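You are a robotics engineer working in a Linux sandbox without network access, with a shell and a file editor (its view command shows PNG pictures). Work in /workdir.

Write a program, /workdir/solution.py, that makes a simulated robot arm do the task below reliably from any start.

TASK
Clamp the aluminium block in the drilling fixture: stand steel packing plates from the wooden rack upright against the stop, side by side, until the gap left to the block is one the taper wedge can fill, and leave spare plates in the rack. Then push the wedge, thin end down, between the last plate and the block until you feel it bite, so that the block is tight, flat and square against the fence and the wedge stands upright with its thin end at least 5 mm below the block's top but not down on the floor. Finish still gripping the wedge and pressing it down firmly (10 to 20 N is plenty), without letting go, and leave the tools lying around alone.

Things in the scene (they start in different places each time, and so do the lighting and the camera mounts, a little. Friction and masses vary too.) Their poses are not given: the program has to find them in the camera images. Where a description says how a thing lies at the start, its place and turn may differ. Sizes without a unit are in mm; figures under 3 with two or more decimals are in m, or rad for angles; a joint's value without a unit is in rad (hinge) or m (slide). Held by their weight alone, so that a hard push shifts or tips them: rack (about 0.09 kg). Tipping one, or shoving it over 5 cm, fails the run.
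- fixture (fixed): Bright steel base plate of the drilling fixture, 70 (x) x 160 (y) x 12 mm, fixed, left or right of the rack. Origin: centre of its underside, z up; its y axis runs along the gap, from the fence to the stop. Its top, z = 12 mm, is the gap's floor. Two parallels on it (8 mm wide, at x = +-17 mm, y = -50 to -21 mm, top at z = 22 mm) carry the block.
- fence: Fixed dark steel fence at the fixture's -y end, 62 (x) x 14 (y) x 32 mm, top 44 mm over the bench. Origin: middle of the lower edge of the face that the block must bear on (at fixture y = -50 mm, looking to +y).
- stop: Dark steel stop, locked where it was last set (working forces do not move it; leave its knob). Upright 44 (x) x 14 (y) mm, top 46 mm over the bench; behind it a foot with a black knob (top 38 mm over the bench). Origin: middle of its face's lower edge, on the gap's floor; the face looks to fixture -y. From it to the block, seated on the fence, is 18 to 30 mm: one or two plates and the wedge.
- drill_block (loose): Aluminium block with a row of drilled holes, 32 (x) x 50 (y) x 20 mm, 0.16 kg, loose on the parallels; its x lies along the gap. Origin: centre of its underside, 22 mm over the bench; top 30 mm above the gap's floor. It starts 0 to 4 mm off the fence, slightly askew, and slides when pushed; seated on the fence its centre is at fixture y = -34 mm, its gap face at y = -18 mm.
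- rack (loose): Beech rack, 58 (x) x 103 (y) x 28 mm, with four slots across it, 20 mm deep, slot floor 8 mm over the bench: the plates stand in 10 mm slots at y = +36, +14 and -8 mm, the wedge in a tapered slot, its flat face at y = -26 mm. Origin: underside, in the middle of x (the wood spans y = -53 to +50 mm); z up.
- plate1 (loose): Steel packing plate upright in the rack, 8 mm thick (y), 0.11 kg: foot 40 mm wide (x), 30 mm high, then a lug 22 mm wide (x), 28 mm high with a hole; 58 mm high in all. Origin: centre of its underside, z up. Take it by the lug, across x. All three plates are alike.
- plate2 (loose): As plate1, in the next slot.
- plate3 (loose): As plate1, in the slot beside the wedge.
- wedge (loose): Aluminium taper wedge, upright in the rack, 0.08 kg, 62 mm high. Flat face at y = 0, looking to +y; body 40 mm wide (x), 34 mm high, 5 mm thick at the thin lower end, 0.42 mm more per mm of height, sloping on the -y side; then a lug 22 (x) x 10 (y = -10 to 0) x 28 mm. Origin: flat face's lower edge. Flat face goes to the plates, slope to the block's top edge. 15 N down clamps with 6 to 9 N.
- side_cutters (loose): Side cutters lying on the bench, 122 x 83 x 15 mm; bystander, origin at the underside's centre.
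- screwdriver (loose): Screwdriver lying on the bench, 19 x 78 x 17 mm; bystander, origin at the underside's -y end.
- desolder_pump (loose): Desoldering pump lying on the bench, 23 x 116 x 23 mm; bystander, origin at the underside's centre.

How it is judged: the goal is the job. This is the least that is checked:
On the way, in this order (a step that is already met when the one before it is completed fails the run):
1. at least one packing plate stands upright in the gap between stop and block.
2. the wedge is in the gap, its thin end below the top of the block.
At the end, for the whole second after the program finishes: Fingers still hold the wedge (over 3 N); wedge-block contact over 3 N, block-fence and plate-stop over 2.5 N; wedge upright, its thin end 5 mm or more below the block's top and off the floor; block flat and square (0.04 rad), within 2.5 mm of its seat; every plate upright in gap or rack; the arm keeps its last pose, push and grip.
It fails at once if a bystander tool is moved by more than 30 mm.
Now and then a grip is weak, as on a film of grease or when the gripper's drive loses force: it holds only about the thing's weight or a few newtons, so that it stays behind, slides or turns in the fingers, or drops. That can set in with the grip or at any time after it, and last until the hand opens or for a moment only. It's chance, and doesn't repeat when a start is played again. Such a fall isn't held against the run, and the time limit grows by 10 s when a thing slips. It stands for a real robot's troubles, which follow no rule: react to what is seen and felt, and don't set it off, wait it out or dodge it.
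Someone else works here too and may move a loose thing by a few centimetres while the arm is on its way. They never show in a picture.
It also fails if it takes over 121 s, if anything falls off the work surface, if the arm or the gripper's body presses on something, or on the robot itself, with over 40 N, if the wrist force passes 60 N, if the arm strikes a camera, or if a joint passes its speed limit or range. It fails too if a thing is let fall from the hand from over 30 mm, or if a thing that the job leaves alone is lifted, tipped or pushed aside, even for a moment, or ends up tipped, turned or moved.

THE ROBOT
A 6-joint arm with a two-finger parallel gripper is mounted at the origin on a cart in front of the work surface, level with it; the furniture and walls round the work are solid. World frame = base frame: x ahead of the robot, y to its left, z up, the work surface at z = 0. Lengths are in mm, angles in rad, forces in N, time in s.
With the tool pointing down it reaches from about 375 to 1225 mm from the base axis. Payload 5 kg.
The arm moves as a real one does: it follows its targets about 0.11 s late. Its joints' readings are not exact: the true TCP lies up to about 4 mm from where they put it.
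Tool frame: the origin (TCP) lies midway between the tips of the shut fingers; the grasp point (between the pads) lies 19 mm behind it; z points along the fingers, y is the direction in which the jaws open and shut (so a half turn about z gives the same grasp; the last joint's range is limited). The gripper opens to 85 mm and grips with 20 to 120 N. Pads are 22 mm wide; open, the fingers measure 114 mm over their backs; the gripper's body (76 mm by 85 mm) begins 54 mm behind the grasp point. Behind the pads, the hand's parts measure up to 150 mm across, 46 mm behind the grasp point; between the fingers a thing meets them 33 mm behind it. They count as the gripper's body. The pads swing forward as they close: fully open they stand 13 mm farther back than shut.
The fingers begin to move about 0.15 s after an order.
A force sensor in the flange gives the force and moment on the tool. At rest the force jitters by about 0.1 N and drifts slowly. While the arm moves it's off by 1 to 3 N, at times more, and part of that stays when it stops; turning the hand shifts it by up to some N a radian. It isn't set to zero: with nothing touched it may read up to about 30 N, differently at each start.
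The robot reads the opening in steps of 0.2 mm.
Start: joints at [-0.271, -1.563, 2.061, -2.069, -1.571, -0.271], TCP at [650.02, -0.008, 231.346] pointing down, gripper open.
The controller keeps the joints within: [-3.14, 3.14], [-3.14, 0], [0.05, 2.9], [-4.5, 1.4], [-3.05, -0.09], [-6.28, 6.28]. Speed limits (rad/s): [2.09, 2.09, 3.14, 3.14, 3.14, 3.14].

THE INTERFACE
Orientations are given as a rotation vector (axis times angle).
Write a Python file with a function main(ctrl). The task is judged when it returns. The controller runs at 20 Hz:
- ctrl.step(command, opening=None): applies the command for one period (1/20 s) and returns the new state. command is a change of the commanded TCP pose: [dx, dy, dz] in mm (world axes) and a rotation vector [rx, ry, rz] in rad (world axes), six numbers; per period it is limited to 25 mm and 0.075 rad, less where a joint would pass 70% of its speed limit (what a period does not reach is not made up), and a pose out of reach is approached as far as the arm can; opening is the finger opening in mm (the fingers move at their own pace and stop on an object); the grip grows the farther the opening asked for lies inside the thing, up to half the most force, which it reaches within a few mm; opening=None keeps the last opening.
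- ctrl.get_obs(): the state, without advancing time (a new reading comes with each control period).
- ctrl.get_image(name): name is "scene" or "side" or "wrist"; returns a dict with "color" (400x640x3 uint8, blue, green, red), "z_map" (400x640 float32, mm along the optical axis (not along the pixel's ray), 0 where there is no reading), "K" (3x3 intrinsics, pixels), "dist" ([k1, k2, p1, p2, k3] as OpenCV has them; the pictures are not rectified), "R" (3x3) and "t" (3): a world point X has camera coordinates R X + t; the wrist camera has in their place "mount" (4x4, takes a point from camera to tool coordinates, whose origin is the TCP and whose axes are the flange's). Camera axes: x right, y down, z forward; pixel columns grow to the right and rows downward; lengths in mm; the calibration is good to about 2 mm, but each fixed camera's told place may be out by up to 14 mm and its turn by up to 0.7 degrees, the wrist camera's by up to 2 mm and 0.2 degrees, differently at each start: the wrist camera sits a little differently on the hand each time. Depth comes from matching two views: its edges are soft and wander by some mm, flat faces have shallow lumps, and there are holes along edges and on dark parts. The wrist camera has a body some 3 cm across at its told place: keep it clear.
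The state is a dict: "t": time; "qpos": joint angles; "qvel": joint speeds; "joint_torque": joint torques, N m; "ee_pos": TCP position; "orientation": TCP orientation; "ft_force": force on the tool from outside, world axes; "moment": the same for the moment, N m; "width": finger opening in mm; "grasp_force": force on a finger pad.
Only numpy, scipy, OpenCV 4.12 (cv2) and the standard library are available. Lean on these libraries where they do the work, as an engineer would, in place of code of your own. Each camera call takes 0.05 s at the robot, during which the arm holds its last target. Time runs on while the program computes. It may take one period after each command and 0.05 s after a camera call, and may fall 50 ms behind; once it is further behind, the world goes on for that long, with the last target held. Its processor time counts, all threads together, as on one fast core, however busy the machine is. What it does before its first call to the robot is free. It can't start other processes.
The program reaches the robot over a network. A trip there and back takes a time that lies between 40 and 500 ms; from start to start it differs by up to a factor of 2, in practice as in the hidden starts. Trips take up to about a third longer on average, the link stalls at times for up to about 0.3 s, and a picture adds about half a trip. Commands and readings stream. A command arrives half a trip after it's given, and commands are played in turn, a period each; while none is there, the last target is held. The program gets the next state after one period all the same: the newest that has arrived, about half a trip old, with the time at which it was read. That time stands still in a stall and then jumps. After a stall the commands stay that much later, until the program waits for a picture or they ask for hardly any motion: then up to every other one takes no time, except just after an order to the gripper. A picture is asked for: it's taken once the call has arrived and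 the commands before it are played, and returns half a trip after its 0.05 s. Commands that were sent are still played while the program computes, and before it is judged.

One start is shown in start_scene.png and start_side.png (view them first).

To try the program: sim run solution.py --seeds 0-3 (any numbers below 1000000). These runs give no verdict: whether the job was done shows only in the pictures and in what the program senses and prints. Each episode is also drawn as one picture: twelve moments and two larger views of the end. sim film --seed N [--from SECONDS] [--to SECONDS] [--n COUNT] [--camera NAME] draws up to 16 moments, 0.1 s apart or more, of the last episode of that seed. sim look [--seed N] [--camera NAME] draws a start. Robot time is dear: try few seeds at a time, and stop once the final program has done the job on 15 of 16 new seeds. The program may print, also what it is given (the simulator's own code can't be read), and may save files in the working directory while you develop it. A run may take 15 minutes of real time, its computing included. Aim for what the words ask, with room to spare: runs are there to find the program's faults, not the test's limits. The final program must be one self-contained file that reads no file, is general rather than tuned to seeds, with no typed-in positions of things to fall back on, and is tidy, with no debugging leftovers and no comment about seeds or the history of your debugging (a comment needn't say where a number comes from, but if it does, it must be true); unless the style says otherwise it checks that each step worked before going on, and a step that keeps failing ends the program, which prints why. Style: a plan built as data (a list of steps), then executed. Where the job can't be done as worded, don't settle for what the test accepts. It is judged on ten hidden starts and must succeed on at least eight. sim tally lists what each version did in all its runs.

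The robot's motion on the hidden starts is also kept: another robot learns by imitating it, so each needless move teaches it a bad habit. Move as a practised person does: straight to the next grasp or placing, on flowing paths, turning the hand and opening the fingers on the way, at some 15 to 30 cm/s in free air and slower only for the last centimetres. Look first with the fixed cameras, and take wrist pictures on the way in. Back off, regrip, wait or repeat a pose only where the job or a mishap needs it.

View /workdir/start_scene.png

View /workdir/start_side.png

```bash
cd /workdir; ls -la; sim --help; nproc; python3 -c "import cv2,scipy,numpy;print(cv2.__version__,scipy.__version__,numpy.__version__)"; python3 -c "import matplotlib"
```

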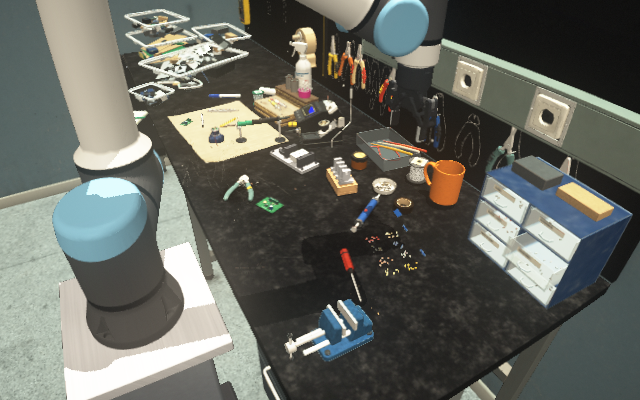

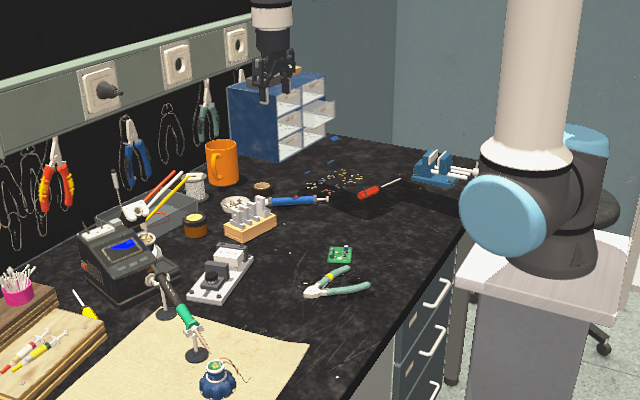

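```text
total 776
drwxr-xr-x  3 agent agent   4096 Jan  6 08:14 .
drwxr-xr-x 23 root  root    4096 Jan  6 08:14 ..
drwxr-xr-x  2 agent agent   4096 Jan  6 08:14 pics
-rw-r--r--  1 agent agent 388070 Jan  1  1970 start_scene.png
-rw-r--r--  1 agent agent 389146 Jan  1  1970 start_side.png
usage: sim [-h] {run,look,film,tally} ...

positional arguments:
  {run,look,film,tally}

options:
  -h, --help            show this help message and exit
4
4.12.0 1.16.1 2.3.5
Traceback (most recent call last):
  File "<string>", line 1, in <module>
    import matplotlib
ModuleNotFoundError: No module named 'matplotlib'
```

```bash
cd /workdir; sim run --help; sim look --help; sim film --help; ls pics; for s in 0 1 2; do sim look --seed $s --camera wrist; done; ls pics
```

```text
usage: sim run [-h] [--seeds SEEDS] [--film] program

positional arguments:
  program

options:
  -h, --help     show this help message and exit
  --seeds SEEDS
  --film
usage: sim look [-h] [--seed SEED] [--camera CAMERA]

options:
  -h, --help       show this help message and exit
  --seed SEED
  --camera CAMERA
usage: sim film [-h] [--seed SEED] [--from START] [--to STOP] [--n N]
                [--camera CAMERA]

options:
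  -h, --help       show this help message and exit
  --seed SEED
  --from START
  --to STOP
  --n N
  --camera CAMERA
picture: /workdir/pics/look_1.png
picture: /workdir/pics/look_2.png
picture: /workdir/pics/look_3.png
look_1.png
look_2.png
look_3.png
```

View /workdir/pics/look_1.png

View /workdir/pics/look_2.png

```bash
cd /workdir; mkdir -p data; cat > grab.py <<'E'
import pickle,os,time,numpy as np
def main(ctrl):
    d={}
    o=ctrl.get_obs(); print(o)
    for n in ('scene','side','wrist'):
        d[n]=ctrl.get_image(n); print(ctrl.get_obs()['t'])
    d['obs']=ctrl.get_obs()
    for n in d:
        if n!='obs': print(n,{k:np.round(v,3).tolist() for k,v in d[n].items() if k not in('color','z_map')})
    pickle.dump(d,open('data/start_%d.pkl'%(time.time()*1000),'wb'))
E
time sim run grab.py --seeds 0-5; ls data
```

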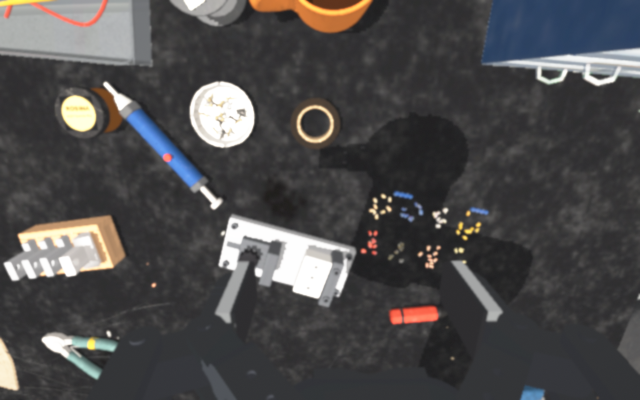

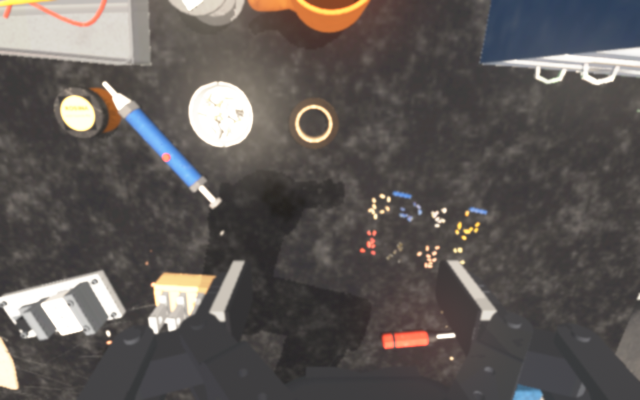

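```text
seed 0: ran (2.91 s)
  peaks (forces smoothed over 0.04 s; joint_speed as a share of its limit): {'wrist_N': 0.03, 'joint_speed': 0.0}
  printed:
    {'t': 0.0, 'qpos': array([-0.27100198, -1.56330086,  2.06120369, -2.06879922, -1.5707994 ,
           -0.2710051 ]), 'qvel': array([ 1.89882584e-03, -1.08640084e-03, -3.81449583e-03, -1.68933511e-03,
           -3.19980986e-03,  7.67584661e-05]), 'joint_torque': array([ 1.66824448e-02, -4.21178799e+01, -4.13770017e+01, -4.13206598e+00,
            3.02121513e-04,  9.04457635e-03]), 'ee_pos': array([ 6.50017529e+02, -8.95119981e-03,  2.31344295e+02]), 'orientation': array([3.14156290e+00, 4.89914204e-06, 1.50138738e-04]), 'ft_force': array([  6.55478923,  12.33183172, -20.63881891]), 'moment': array([ 0.22671463, -0.17126461, -0.02972157]), 'grasp_force': 0.0, 'width': 85.47}
    0.3833
    0.9333
    1.4333
    scene {'K': [[412.739, 0.0, 321.975], [0.0, 412.739, 199.33], [0.0, 0.0, 1.0]], 'dist': [-0.096, 0.0, 0.0, 0.0, 0.0], 'R': [[0.861, -0.508, -0.032], [-0.317, -0.485, -0.815], [0.398, 0.712, -0.579]], 't': [-353.888, 231.315, 819.701]}
    side {'K': [[604.43, 0.0, 327.963], [0.0, 604.43, 206.558], [0.0, 0.0, 1.0]], 'dist': [-0.1, 0.0, 0.0, 0.0, 0.0], 'R': [[-0.871, -0.491, -0.011], [-0.209, 0.389, -0.897], [0.445, -0.779, -0.441]], 't': [452.864, 94.448, 1209.045]}
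    wrist {'K': [[326.366, 0.0, 318.249], [0.0, 326.366, 194.06], [0.0, 0.0, 1.0]], 'dist': [-0.035, 0.0, 0.0, 0.0, 0.0], 'mount': [[0.0, -0.945, -0.326, 85.188], [1.0, 0.0, 0.0, -13.853], [0.0, -0.326, 0.945, -141.552], [0.0, 0.0, 0.0, 1.0]]}
seed 1: ran (2.48 s)
  peaks (forces smoothed over 0.04 s; joint_speed as a share of its limit): {'wrist_N': 0.03, 'joint_speed': 0.0}
  printed:
    {'t': 0.0, 'qpos': array([-0.27099956, -1.56329864,  2.06120032, -2.06880163, -1.57079872,
           -0.2709987 ]), 'qvel': array([-0.00069471,  0.00074186, -0.00326134, -0.00028452,  0.00401718,
            0.0033492 ]), 'joint_torque': array([ 2.16038862e-02, -4.21476398e+01, -4.13657693e+01, -4.12869563e+00,
            2.53806917e-02,  2.11007619e-02]), 'ee_pos': array([ 6.50020190e+02, -7.91307769e-03,  2.31345293e+02]), 'orientation': array([ 3.14156260e+00, -1.34969997e-06,  1.55819228e-04]), 'ft_force': array([  1.76279407, -11.94628676,  -5.32712473]), 'moment': array([-0.03090323,  0.07986135, -0.1804733 ]), 'grasp_force': 0.0, 'width': 85.47}
    0.2833
    0.6833
    1.0583
    scene {'K': [[412.739, 0.0, 321.975], [0.0, 412.739, 199.33], [0.0, 0.0, 1.0]], 'dist': [-0.096, 0.0, 0.0, 0.0, 0.0], 'R': [[0.863, -0.505, -0.003], [-0.293, -0.496, -0.817], [0.411, 0.706, -0.576]], 't': [-377.641, 236.599, 788.323]}
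    side {'K': [[604.43, 0.0, 327.963], [0.0, 604.43, 206.558], [0.0, 0.0, 1.0]], 'dist': [-0.1, 0.0, 0.0, 0.0, 0.0], 'R': [[-0.881, -0.474, -0.004], [-0.213, 0.403, -0.89], [0.423, -0.783, -0.456]], 't': [445.066, 97.6, 1226.455]}
    wrist {'K': [[326.366, 0.0, 318.249], [0.0, 326.366, 194.06], [0.0, 0.0, 1.0]], 'dist': [-0.035, 0.0, 0.0, 0.0, 0.0], 'mount': [[0.0, -0.945, -0.326, 85.189], [1.0, 0.0, 0.0, -13.855], [0.0, -0.326, 0.945, -141.554], [0.0, 0.0, 0.0, 1.0]]}
seed 2: ran (3.13 s)
  peaks (forces smoothed over 0.04 s; joint_speed as a share of its limit): {'wrist_N': 0.03, 'joint_speed': 0.0}
  printed:
    {'t': 0.0, 'qpos': array([-0.27099631, -1.56329856,  2.06120188, -2.06879945, -1.57080135,
           -0.27099676]), 'qvel': array([-0.0011624 , -0.00159974,  0.00232629,  0.00122475,  0.00219991,
           -0.00268097]), 'joint_torque': array([ 1.67639736e-02, -4.21676448e+01, -4.13778886e+01, -4.13251841e+00,
            2.36140856e-03, -1.63811521e-02]), 'ee_pos': array([ 6.50018537e+02, -6.12982382e-03,  2.31344012e+02]), 'orientation': array([3.14156109e+00, 7.15506875e-07, 1.48931969e-04]), 'ft_force': array([ -0.49246701,  -4.39607182, -17.76223846]), 'moment': array([ 0.30660148, -0.0290225 , -0.00048491]), 'grasp_force': 0.0, 'width': 85.47}
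    0.4167
    1.0333
    1.6417
    scene {'K': [[412.739, 0.0, 321.975], [0.0, 412.739, 199.33], [0.0, 0.0, 1.0]], 'dist': [-0.096, 0.0, 0.0, 0.0, 0.0], 'R': [[0.868, -0.497, 0.001], [-0.289, -0.506, -0.813], [0.405, 0.705, -0.583]], 't': [-359.713, 216.648, 816.412]}
    side {'K': [[604.43, 0.0, 327.963], [0.0, 604.43, 206.558], [0.0, 0.0, 1.0]], 'dist': [-0.1, 0.0, 0.0, 0.0, 0.0], 'R': [[-0.867, -0.497, -0.029], [-0.201, 0.402, -0.893], [0.456, -0.769, -0.448]], 't': [495.911, 100.429, 1203.948]}
    wrist {'K': [[326.366, 0.0, 318.249], [0.0, 326.366, 194.06], [0.0, 0.0, 1.0]], 'dist': [-0.035, 0.0, 0.0, 0.0, 0.0], 'mount': [[0.0, -0.945, -0.326, 85.186], [1.0, 0.0, 0.0, -13.86], [0.0, -0.326, 0.945, -141.555], [0.0, 0.0, 0.0, 1.0]]}
seed 3: ran (2.66 s)
  peaks (forces smoothed over 0.04 s; joint_speed as a share of its limit): {'wrist_N': 0.03, 'joint_speed': 0.0}
  printed:
    {'t': 0.0, 'qpos': array([-0.27099865, -1.56329899,  2.06119946, -2.06879972, -1.57079547,
           -0.27099998]), 'qvel': array([-0.00178005,  0.00195461,  0.00035175,  0.00197132, -0.00081351,
           -0.00180023]), 'joint_torque': array([-2.23078759e-03, -4.22012551e+01, -4.13830015e+01, -4.10705712e+00,
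            1.30708240e-02, -3.28790423e-03]), 'ee_pos': array([ 6.50020359e+02, -6.38936202e-03,  2.31345820e+02]), 'orientation': array([3.14156593e+00, 2.08080106e-06, 1.56136987e-04]), 'ft_force': array([5.8784561 , 0.11359919, 0.81702562]), 'moment': array([-0.00442948, -0.08114008,  0.0141802 ]), 'grasp_force': 0.0, 'width': 85.47}
    0.3167
    0.7667
    1.2167
    scene {'K': [[412.739, 0.0, 321.975], [0.0, 412.739, 199.33], [0.0, 0.0, 1.0]], 'dist': [-0.096, 0.0, 0.0, 0.0, 0.0], 'R': [[0.883, -0.469, 0.025], [-0.254, -0.522, -0.814], [0.395, 0.713, -0.58]], 't': [-362.031, 220.121, 808.522]}
    side {'K': [[604.43, 0.0, 327.963], [0.0, 604.43, 206.558], [0.0, 0.0, 1.0]], 'dist': [-0.1, 0.0, 0.0, 0.0, 0.0], 'R': [[-0.852, -0.522, 0.028], [-0.255, 0.368, -0.894], [0.457, -0.769, -0.446]], 't': [467.676, 125.999, 1215.205]}
    wrist {'K': [[326.366, 0.0, 318.249], [0.0, 326.366, 194.06], [0.0, 0.0, 1.0]], 'dist': [-0.035, 0.0, 0.0, 0.0, 0.0], 'mount': [[0.0, -0.945, -0.326, 85.188], [1.0, 0.0, 0.0, -13.855], [0.0, -0.326, 0.945, -141.554], [0.0, 0.0, 0.0, 1.0]]}
seed 4: ran (2.78 s)
  peaks (forces smoothed over 0.04 s; joint_speed as a share of its limit): {'wrist_N': 0.03, 'joint_speed': 0.0}
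  printed:
    {'t': 0.0, 'qpos': array([-0.27099899, -1.56329854,  2.06120119, -2.06879778, -1.57079822,
           -0.27100014]), 'qvel': array([-0.00038652,  0.00096883, -0.00112545, -0.00180251, -0.00180363,
            0.00096889]), 'joint_torque': array([ 1.28060896e-02, -4.21852535e+01, -4.13831031e+01, -4.12351852e+00,
           -1.79348028e-02, -1.24524295e-02]), 'ee_pos': array([ 6.50018687e+02, -6.97317114e-03,  2.31344225e+02]), 'orientation': array([3.14156438e+00, 1.80600407e-06, 1.48736349e-04]), 'ft_force': array([-14.78578913,  -1.36149474,  -4.40071965]), 'moment': array([-0.01123197,  0.40696052, -0.07892176]), 'grasp_force': 0.0, 'width': 85.47}
    0.3583
    0.8333
    1.3083
    scene {'K': [[412.739, 0.0, 321.975], [0.0, 412.739, 199.33], [0.0, 0.0, 1.0]], 'dist': [-0.096, 0.0, 0.0, 0.0, 0.0], 'R': [[0.866, -0.501, 0.0], [-0.304, -0.526, -0.794], [0.398, 0.688, -0.607]], 't': [-365.571, 227.903, 813.76]}
    side {'K': [[604.43, 0.0, 327.963], [0.0, 604.43, 206.558], [0.0, 0.0, 1.0]], 'dist': [-0.1, 0.0, 0.0, 0.0, 0.0], 'R': [[-0.858, -0.513, 0.025], [-0.247, 0.37, -0.896], [0.45, -0.775, -0.444]], 't': [462.521, 133.416, 1216.667]}
    wrist {'K': [[326.366, 0.0, 318.249], [0.0, 326.366, 194.06], [0.0, 0.0, 1.0]], 'dist': [-0.035, 0.0, 0.0, 0.0, 0.0], 'mount': [[0.0, -0.945, -0.326, 85.189], [1.0, 0.0, 0.0, -13.854], [0.0, -0.326, 0.945, -141.554], [0.0, 0.0, 0.0, 1.0]]}
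seed 5: ran (2.65 s)
  peaks (forces smoothed over 0.04 s; joint_speed as a share of its limit): {'wrist_N': 0.03, 'joint_speed': 0.0}
  printed:
    {'t': 0.0, 'qpos': array([-0.27099847, -1.5633011 ,  2.06120056, -2.06880341, -1.57079776,
           -0.27100318]), 'qvel': array([ 1.04248702e-03,  4.03887856e-03, -1.88713825e-03, -3.47584251e-03,
            1.08328459e-03,  1.77901120e-05]), 'joint_torque': array([ 1.50509287e-02, -4.22268482e+01, -4.14058345e+01, -4.11305831e+00,
           -2.40259608e-02,  1.05324821e-02]), 'ee_pos': array([ 6.50020511e+02, -7.00250764e-03,  2.31346898e+02]), 'orientation': array([3.14156246e+00, 7.39870653e-06, 1.62277901e-04]), 'ft_force': array([  2.71107514, -14.46436671,  -2.86830799]), 'moment': array([-0.98863003, -0.23609007,  0.24995418]), 'grasp_force': 0.0, 'width': 85.47}
    0.3083
    0.7667
    1.2
    scene {'K': [[412.739, 0.0, 321.975], [0.0, 412.739, 199.33], [0.0, 0.0, 1.0]], 'dist': [-0.096, 0.0, 0.0, 0.0, 0.0], 'R': [[0.855, -0.519, -0.012], [-0.304, -0.481, -0.823], [0.421, 0.707, -0.569]], 't': [-366.086, 256.081, 779.799]}
    side {'K': [[604.43, 0.0, 327.963], [0.0, 604.43, 206.558], [0.0, 0.0, 1.0]], 'dist': [-0.1, 0.0, 0.0, 0.0, 0.0], 'R': [[-0.874, -0.485, -0.023], [-0.204, 0.411, -0.888], [0.44, -0.772, -0.459]], 't': [471.506, 84.948, 1201.558]}
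    wrist {'K': [[326.366, 0.0, 318.249], [0.0, 326.366, 194.06], [0.0, 0.0, 1.0]], 'dist': [-0.035, 0.0, 0.0, 0.0, 0.0], 'mount': [[0.0, -0.945, -0.326, 85.186], [1.0, 0.0, 0.0, -13.859], [0.0, -0.326, 0.945, -141.554], [0.0, 0.0, 0.0, 1.0]]}
6 run
start_1799223378176.pkl
start_1799223378578.pkl
start_1799223378842.pkl
start_1799223379081.pkl
start_1799223386662.pkl
start_1799223386681.pkl

real	0m16.185s
user	0m0.024s
sys	0m0.008s
```

```bash
cd /workdir; cat > u.py <<'E'
import pickle,glob,numpy as np,cv2
from scipy.spatial.transform import Rotation as Rot
def cam(im,obs=None):
    if 'mount' in im:
        T=np.eye(4);T[:3,:3]=Rot.from_rotvec(obs['orientation']).as_matrix();T[:3,3]=obs['ee_pos']
        T=T@im['mount'];R=T[:3,:3].T;return R,-R@T[:3,3]
    return np.array(im['R']),np.array(im['t'])
def cloud(im,obs=None):
    R,t=cam(im,obs)
    u,v=np.meshgrid(np.arange(640.),np.arange(400.))
    n=cv2.undistortPoints(np.stack([u,v],-1).reshape(-1,1,2),np.array(im['K']),np.array(im['dist'])).reshape(400,640,2)
    z=im['z_map'];P=np.dstack([n*z[...,None],z])
    return (P-t)@R
def top(P,col,ok,x0=400,x1=800,y0=-250,y1=400,s=1):
    P=P[ok];col=col[ok];o=np.argsort(P[:,2]);P=P[o];col=col[o]
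    r=((x1-P[:,0])/s).astype(int);c=((y1-P[:,1])/s).astype(int)
    H,W=int((x1-x0)/s),int((y1-y0)/s);k=(r>=0)&(r<H)&(c>=0)&(c<W)&(P[:,2]<120)
    I=np.zeros((H,W,3),np.uint8);Z=I.copy();I[r[k],c[k]]=col[k]
    Z[r[k],c[k]]=cv2.applyColorMap(np.clip((P[k,2]+15)*2.8,0,255).astype(np.uint8)[:,None],cv2.COLORMAP_TURBO)[:,0]
    return I,Z
E
cat > v.py <<'E'
from u import *
fs=sorted(glob.glob('data/start*'))
rows=[]
for f in fs[:3]:
    d=pickle.load(open(f,'rb'));a=[];b=[]
    for n in ('scene','side','wrist'):
        P=cloud(d[n],d['obs']);I,Z=top(P,d[n]['color'],d[n]['z_map']>0,s=2.5);a.append(I);b.append(Z)
    rows+=[np.hstack(a+b)]
cv2.imwrite('pics/a.png',cv2.resize(np.vstack(rows),None,fx=1.3,fy=1.3,interpolation=0))
rows=[]
for f in fs:
    d=pickle.load(open(f,'rb'))
    rows.append(np.hstack([d['scene']['color'][110:290,220:440],d['side']['color'][150:330,170:430],cv2.resize(d['wrist']['color'],(288,180))]))
cv2.imwrite('pics/b.png',cv2.resize(np.vstack(rows),None,fx=1.6,fy=1.6))
E
python3 v.py
```

View /workdir/pics/a.png

View /workdir/pics/b.png

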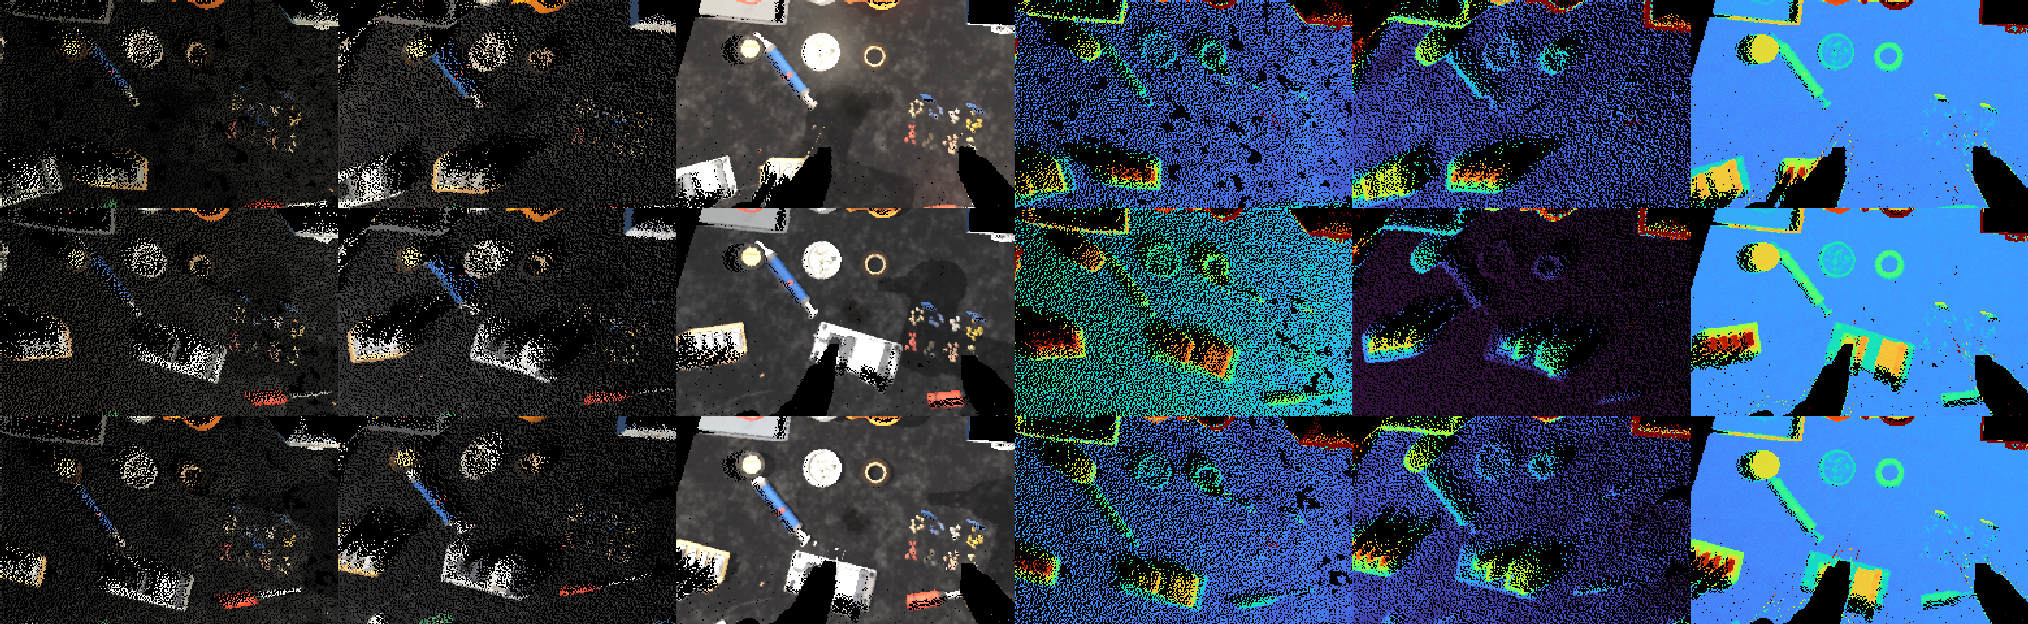

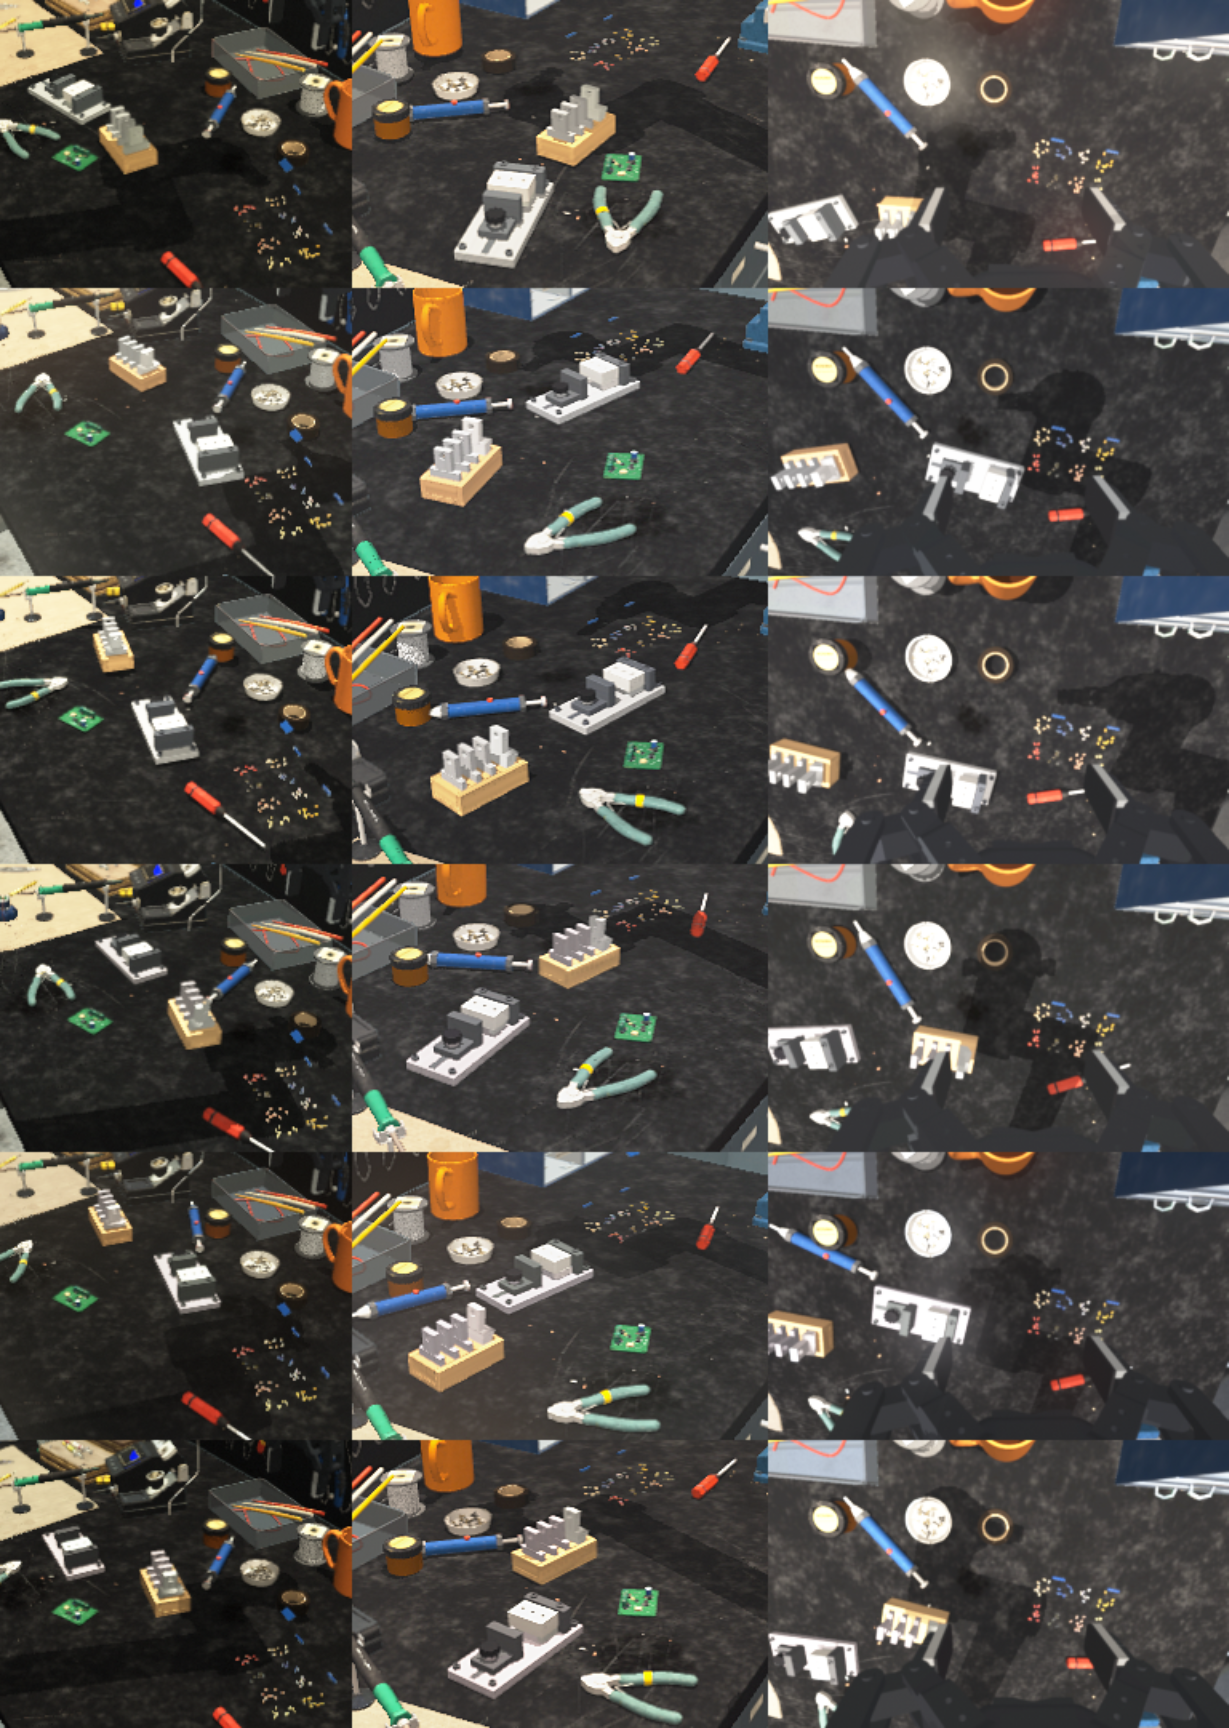

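```bash
cd /workdir; cat > c.py <<'E'
import numpy as np,cv2,time
from scipy import fft
from u import *
def box(x,y0,y1,z0,z1): return np.array([[-x/2,y0,z0],[x/2,y1,z1]],float)
FIX=[box(70,-80,80,0,12),box(62,-64,-50,12,44),box(50,-48,-16,22,42),box(44,6,20,12,46),box(36,20,48,12,22),box(20,24,44,22,38)]
RACK=[box(58,-53,50,0,28)]+[b for y in(36,14,-8) for b in(box(40,y-4,y+4,8,38),box(22,y-4,y+4,38,66))]+[box(40,-45,-26,28,42),box(22,-36,-26,42,70)]
def sdf(P,B):
    d=1e9
    for lo,hi in B:
        q=np.abs(P-(lo+hi)/2)-(hi-lo)/2
        d=np.minimum(d,np.linalg.norm(np.maximum(q,0),axis=-1)+np.minimum(q.max(-1),0))
    return d
C=4.;DZ=8.;NZ=11;X0=np.array([330.,-500]);N=(128,256)
YAWS=np.radians(np.arange(-180,180,7.5))
def templ(B):
    g=np.arange(-26,27)*C
    P=np.stack(np.meshgrid(g,g,np.arange(NZ)*DZ,indexing='ij'),-1)
    out=[]
    for a in YAWS:
        Q=P@Rot.from_euler('z',a).as_matrix()
        d=sdf(Q,B);Q0=Q.copy();Q0[...,2]=5;f=sdf(Q0,B[:1])
        T=np.clip(1.5-np.abs(d)/3.5,-1,1)*(f<12)
        T[...,0]=np.where(f[...,0]<-3,-1,np.where((f[...,0]>3)&(f[...,0]<12),.3,0))
        K=np.zeros((NZ,)+N,np.float32);K[:,:53,:53]=T.transpose(2,0,1)
        out.append(np.conj(fft.rfft2(np.roll(K,(-26,-26),(1,2)))))
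    return np.array(out)
def level(P):
    P=P[(P[:,0]>380)&(P[:,0]<800)&(abs(P[:,1])<480)&(abs(P[:,2])<110)]
    Q=P[::7];A=np.c_[Q[:,:2],np.ones(len(Q))];c=np.array([0,0,np.median(Q[:,2])])
    for tol in(12,6,4):
        k=abs(Q[:,2]-A@c)<tol;c=np.linalg.lstsq(A[k],Q[k,2],rcond=None)[0]
    P[:,2]-=P[:,:2]@c[:2]+c[2];return P
def search(P,T):
    i=np.rint((P-[*X0,0])/[C,C,DZ]).astype(int);k=((i>=0)&(i<[*N,NZ])).all(1);i=i[k]
    O=np.zeros((NZ,)+N,np.float32);O[i[:,2],i[:,0],i[:,1]]=1
    S=fft.irfft2(np.einsum('azxy,zxy->axy',T,fft.rfft2(O)),N)
    a,x,y=np.unravel_index(S.argmax(),S.shape);b=S.max()
    flip=S[(a+24)%48,max(x-8,0):x+8,max(y-8,0):y+8].max()
    S[:,max(x-20,0):x+20,max(y-20,0):y+20]=0
    return X0[0]+x*C,X0[1]+y*C,round(YAWS[a],2),int(b),int(flip),int(S.max())
if __name__=='__main__':
  TF,TR=templ(FIX),templ(RACK)
  for f in sorted(glob.glob('data/start*')):
    d=pickle.load(open(f,'rb'))
    for n in('scene','side'):
        P=level(cloud(d[n])[d[n]['z_map']>0]);t=time.time()
        print(n,[np.array(search(P,T)).tolist() for T in(TF,TR)],time.time()-t)
E
python3 c.py
```

```text
scene [[450.0, 368.0, 0.26, 365.0, 196.0, 72.0], [470.0, 172.0, -0.13, 354.0, 330.0, 202.0]] 0.05750226974487305
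side [[442.0, 364.0, 0.26, 620.0, 311.0, 117.0], [462.0, 164.0, 0.0, 414.0, 362.0, 232.0]] 0.05440831184387207
scene [[522.0, 52.0, -0.26, 443.0, 164.0, 69.0], [542.0, 320.0, 0.13, 327.0, 293.0, 237.0]] 0.05643963813781738
side [[526.0, 60.0, -0.26, 501.0, 268.0, 168.0], [538.0, 328.0, 0.13, 437.0, 396.0, 194.0]] 0.05568695068359375
scene [[478.0, 116.0, -0.26, 455.0, 131.0, 78.0], [514.0, 372.0, -0.26, 268.0, 261.0, 230.0]] 0.054511070251464844
side [[502.0, 116.0, -0.26, 544.0, 291.0, 110.0], [534.0, 372.0, -0.26, 486.0, 394.0, 170.0]] 0.055573225021362305
scene [[526.0, 352.0, 0.0, 312.0, 142.0, 70.0], [522.0, 112.0, -0.13, 361.0, 309.0, 185.0]] 0.05682492256164551
side [[530.0, 348.0, 0.0, 591.0, 325.0, 112.0], [526.0, 108.0, -0.26, 412.0, 365.0, 223.0]] 0.05087757110595703
scene [[554.0, 148.0, -0.26, 407.0, 124.0, 80.0], [518.0, 368.0, -0.13, 269.0, 251.0, 215.0]] 0.05494999885559082
side [[570.0, 144.0, -0.26, 509.0, 266.0, 150.0], [534.0, 368.0, -0.13, 451.0, 373.0, 174.0]] 0.05400204658508301
scene [[454.0, 368.0, -0.13, 344.0, 78.0, 76.0], [530.0, 164.0, -0.26, 355.0, 307.0, 201.0]] 0.06031513214111328
side [[454.0, 368.0, -0.13, 544.0, 287.0, 121.0], [530.0, 160.0, -0.26, 436.0, 376.0, 200.0]] 0.059110403060913086
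```

```bash
cd /workdir; cat > grab2.py <<'E'
import sys;sys.path.insert(0,'/workdir')
exec(open('/workdir/u.py').read());exec(open('/workdir/c.py').read().replace('from u import *','').split("if __name__")[0])
TF,TR=templ(FIX),templ(RACK)
def main(ctrl):
    o=ctrl.get_obs();cur=np.r_[o['ee_pos'],0.];log=[];pics=[]
    def go(p,op,T):
        nonlocal cur
        a=cur.copy();n=int(T*20)
        for i in range(1,n+9):
            s=min(i/n,1);s=s*s*(3-2*s);q=a+(p-a)*s;d=q-cur;cur=q
            o=ctrl.step([*d[:3],0,0,d[3]],op);log.append((cur.copy(),o))
    def pic(tag):
        im=ctrl.get_image('wrist');pics.append((tag,im,ctrl.get_obs()))
    im=ctrl.get_image('side');P=level(cloud(im)[im['z_map']>0])
    F,R=search(P,TF),search(P,TR);print(F,R)
    def at(O,y,z): return np.array([O[0]-np.sin(O[2])*y,O[1]+np.cos(O[2])*y,z,O[2]-np.pi/2])
    go(at(R,-8,130),50,1.6);pic('r130')
    go(at(R,-8,90),50,.6);pic('r90')
    go(at(R,-8,130),22,.6);pic('r130c')
    go(at(F,0,130),22,1.5);pic('f130')
    go(at(F,0,100),22,.6);pic('f100')
    pickle.dump(dict(F=F,R=R,log=log,pics=pics),open('data/close_%d.pkl'%(time.time()*1000),'wb'))
E
sim run grab2.py --seeds 0-3
cat > v.py <<'E'
from u import *
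fs=sorted(glob.glob('data/close*'))
rows=[]
for f in fs:
    d=pickle.load(open(f,'rb'))
    rows.append(np.hstack([im['color'][60:360,170:530] for t,im,o in d['pics']]))
cv2.imwrite('pics/a.png',np.vstack(rows))
rows=[]
for f in fs:
    d=pickle.load(open(f,'rb'))
    rows.append(np.hstack([(cv2.applyColorMap(np.clip((cloud(im,o)[...,2]+10)*2.8,0,255).astype(np.uint8),cv2.COLORMAP_TURBO)*(im['z_map']>0)[...,None])[60:360,170:530] for t,im,o in d['pics']]))
cv2.imwrite('pics/b.png',np.vstack(rows))
E
python3 v.py
```

View /workdir/pics/a.png

View /workdir/pics/b.png

```text
seed 0: ran (11.6 s, 0.07 s of it while the program computed)
  peaks (forces smoothed over 0.04 s; joint_speed as a share of its limit): {'wrist_N': 1.32, 'joint_speed': 0.58}
  printed:
    (np.float64(526.0), np.float64(60.0), np.float64(-0.26), 444, 269, 169) (np.float64(542.0), np.float64(328.0), np.float64(0.13), 437, 394, 192)
seed 1: ran (10.79 s, 0.07 s of it while the program computed)
  peaks (forces smoothed over 0.04 s; joint_speed as a share of its limit): {'wrist_N': 0.82, 'joint_speed': 0.54}
  printed:
    (np.float64(442.0), np.float64(364.0), np.float64(0.26), 614, 316, 124) (np.float64(462.0), np.float64(164.0), np.float64(-0.13), 419, 383, 223)
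seed 2: ran (12.11 s, 0.05 s of it while the program computed)
  peaks (forces smoothed over 0.04 s; joint_speed as a share of its limit): {'wrist_N': 1.21, 'joint_speed': 0.66}
  printed:
    (np.float64(502.0), np.float64(116.0), np.float64(-0.26), 553, 282, 136) (np.float64(534.0), np.float64(372.0), np.float64(-0.26), 519, 433, 180)
seed 3: ran (11.13 s, 0.08 s of it while the program computed)
  peaks (forces smoothed over 0.04 s; joint_speed as a share of its limit): {'wrist_N': 1.39, 'joint_speed': 0.51}
  printed:
    (np.float64(530.0), np.float64(348.0), np.float64(0.0), 557, 282, 114) (np.float64(530.0), np.float64(108.0), np.float64(-0.26), 400, 340, 199)
seed 0 drawn, picture: /workdir/pics/film_10_0.png
seed 1 drawn, picture: /workdir/pics/film_10_1.png
seed 2 drawn, picture: /workdir/pics/film_10_2.png
seed 3 drawn, picture: /workdir/pics/film_10_3.png
4 run
```

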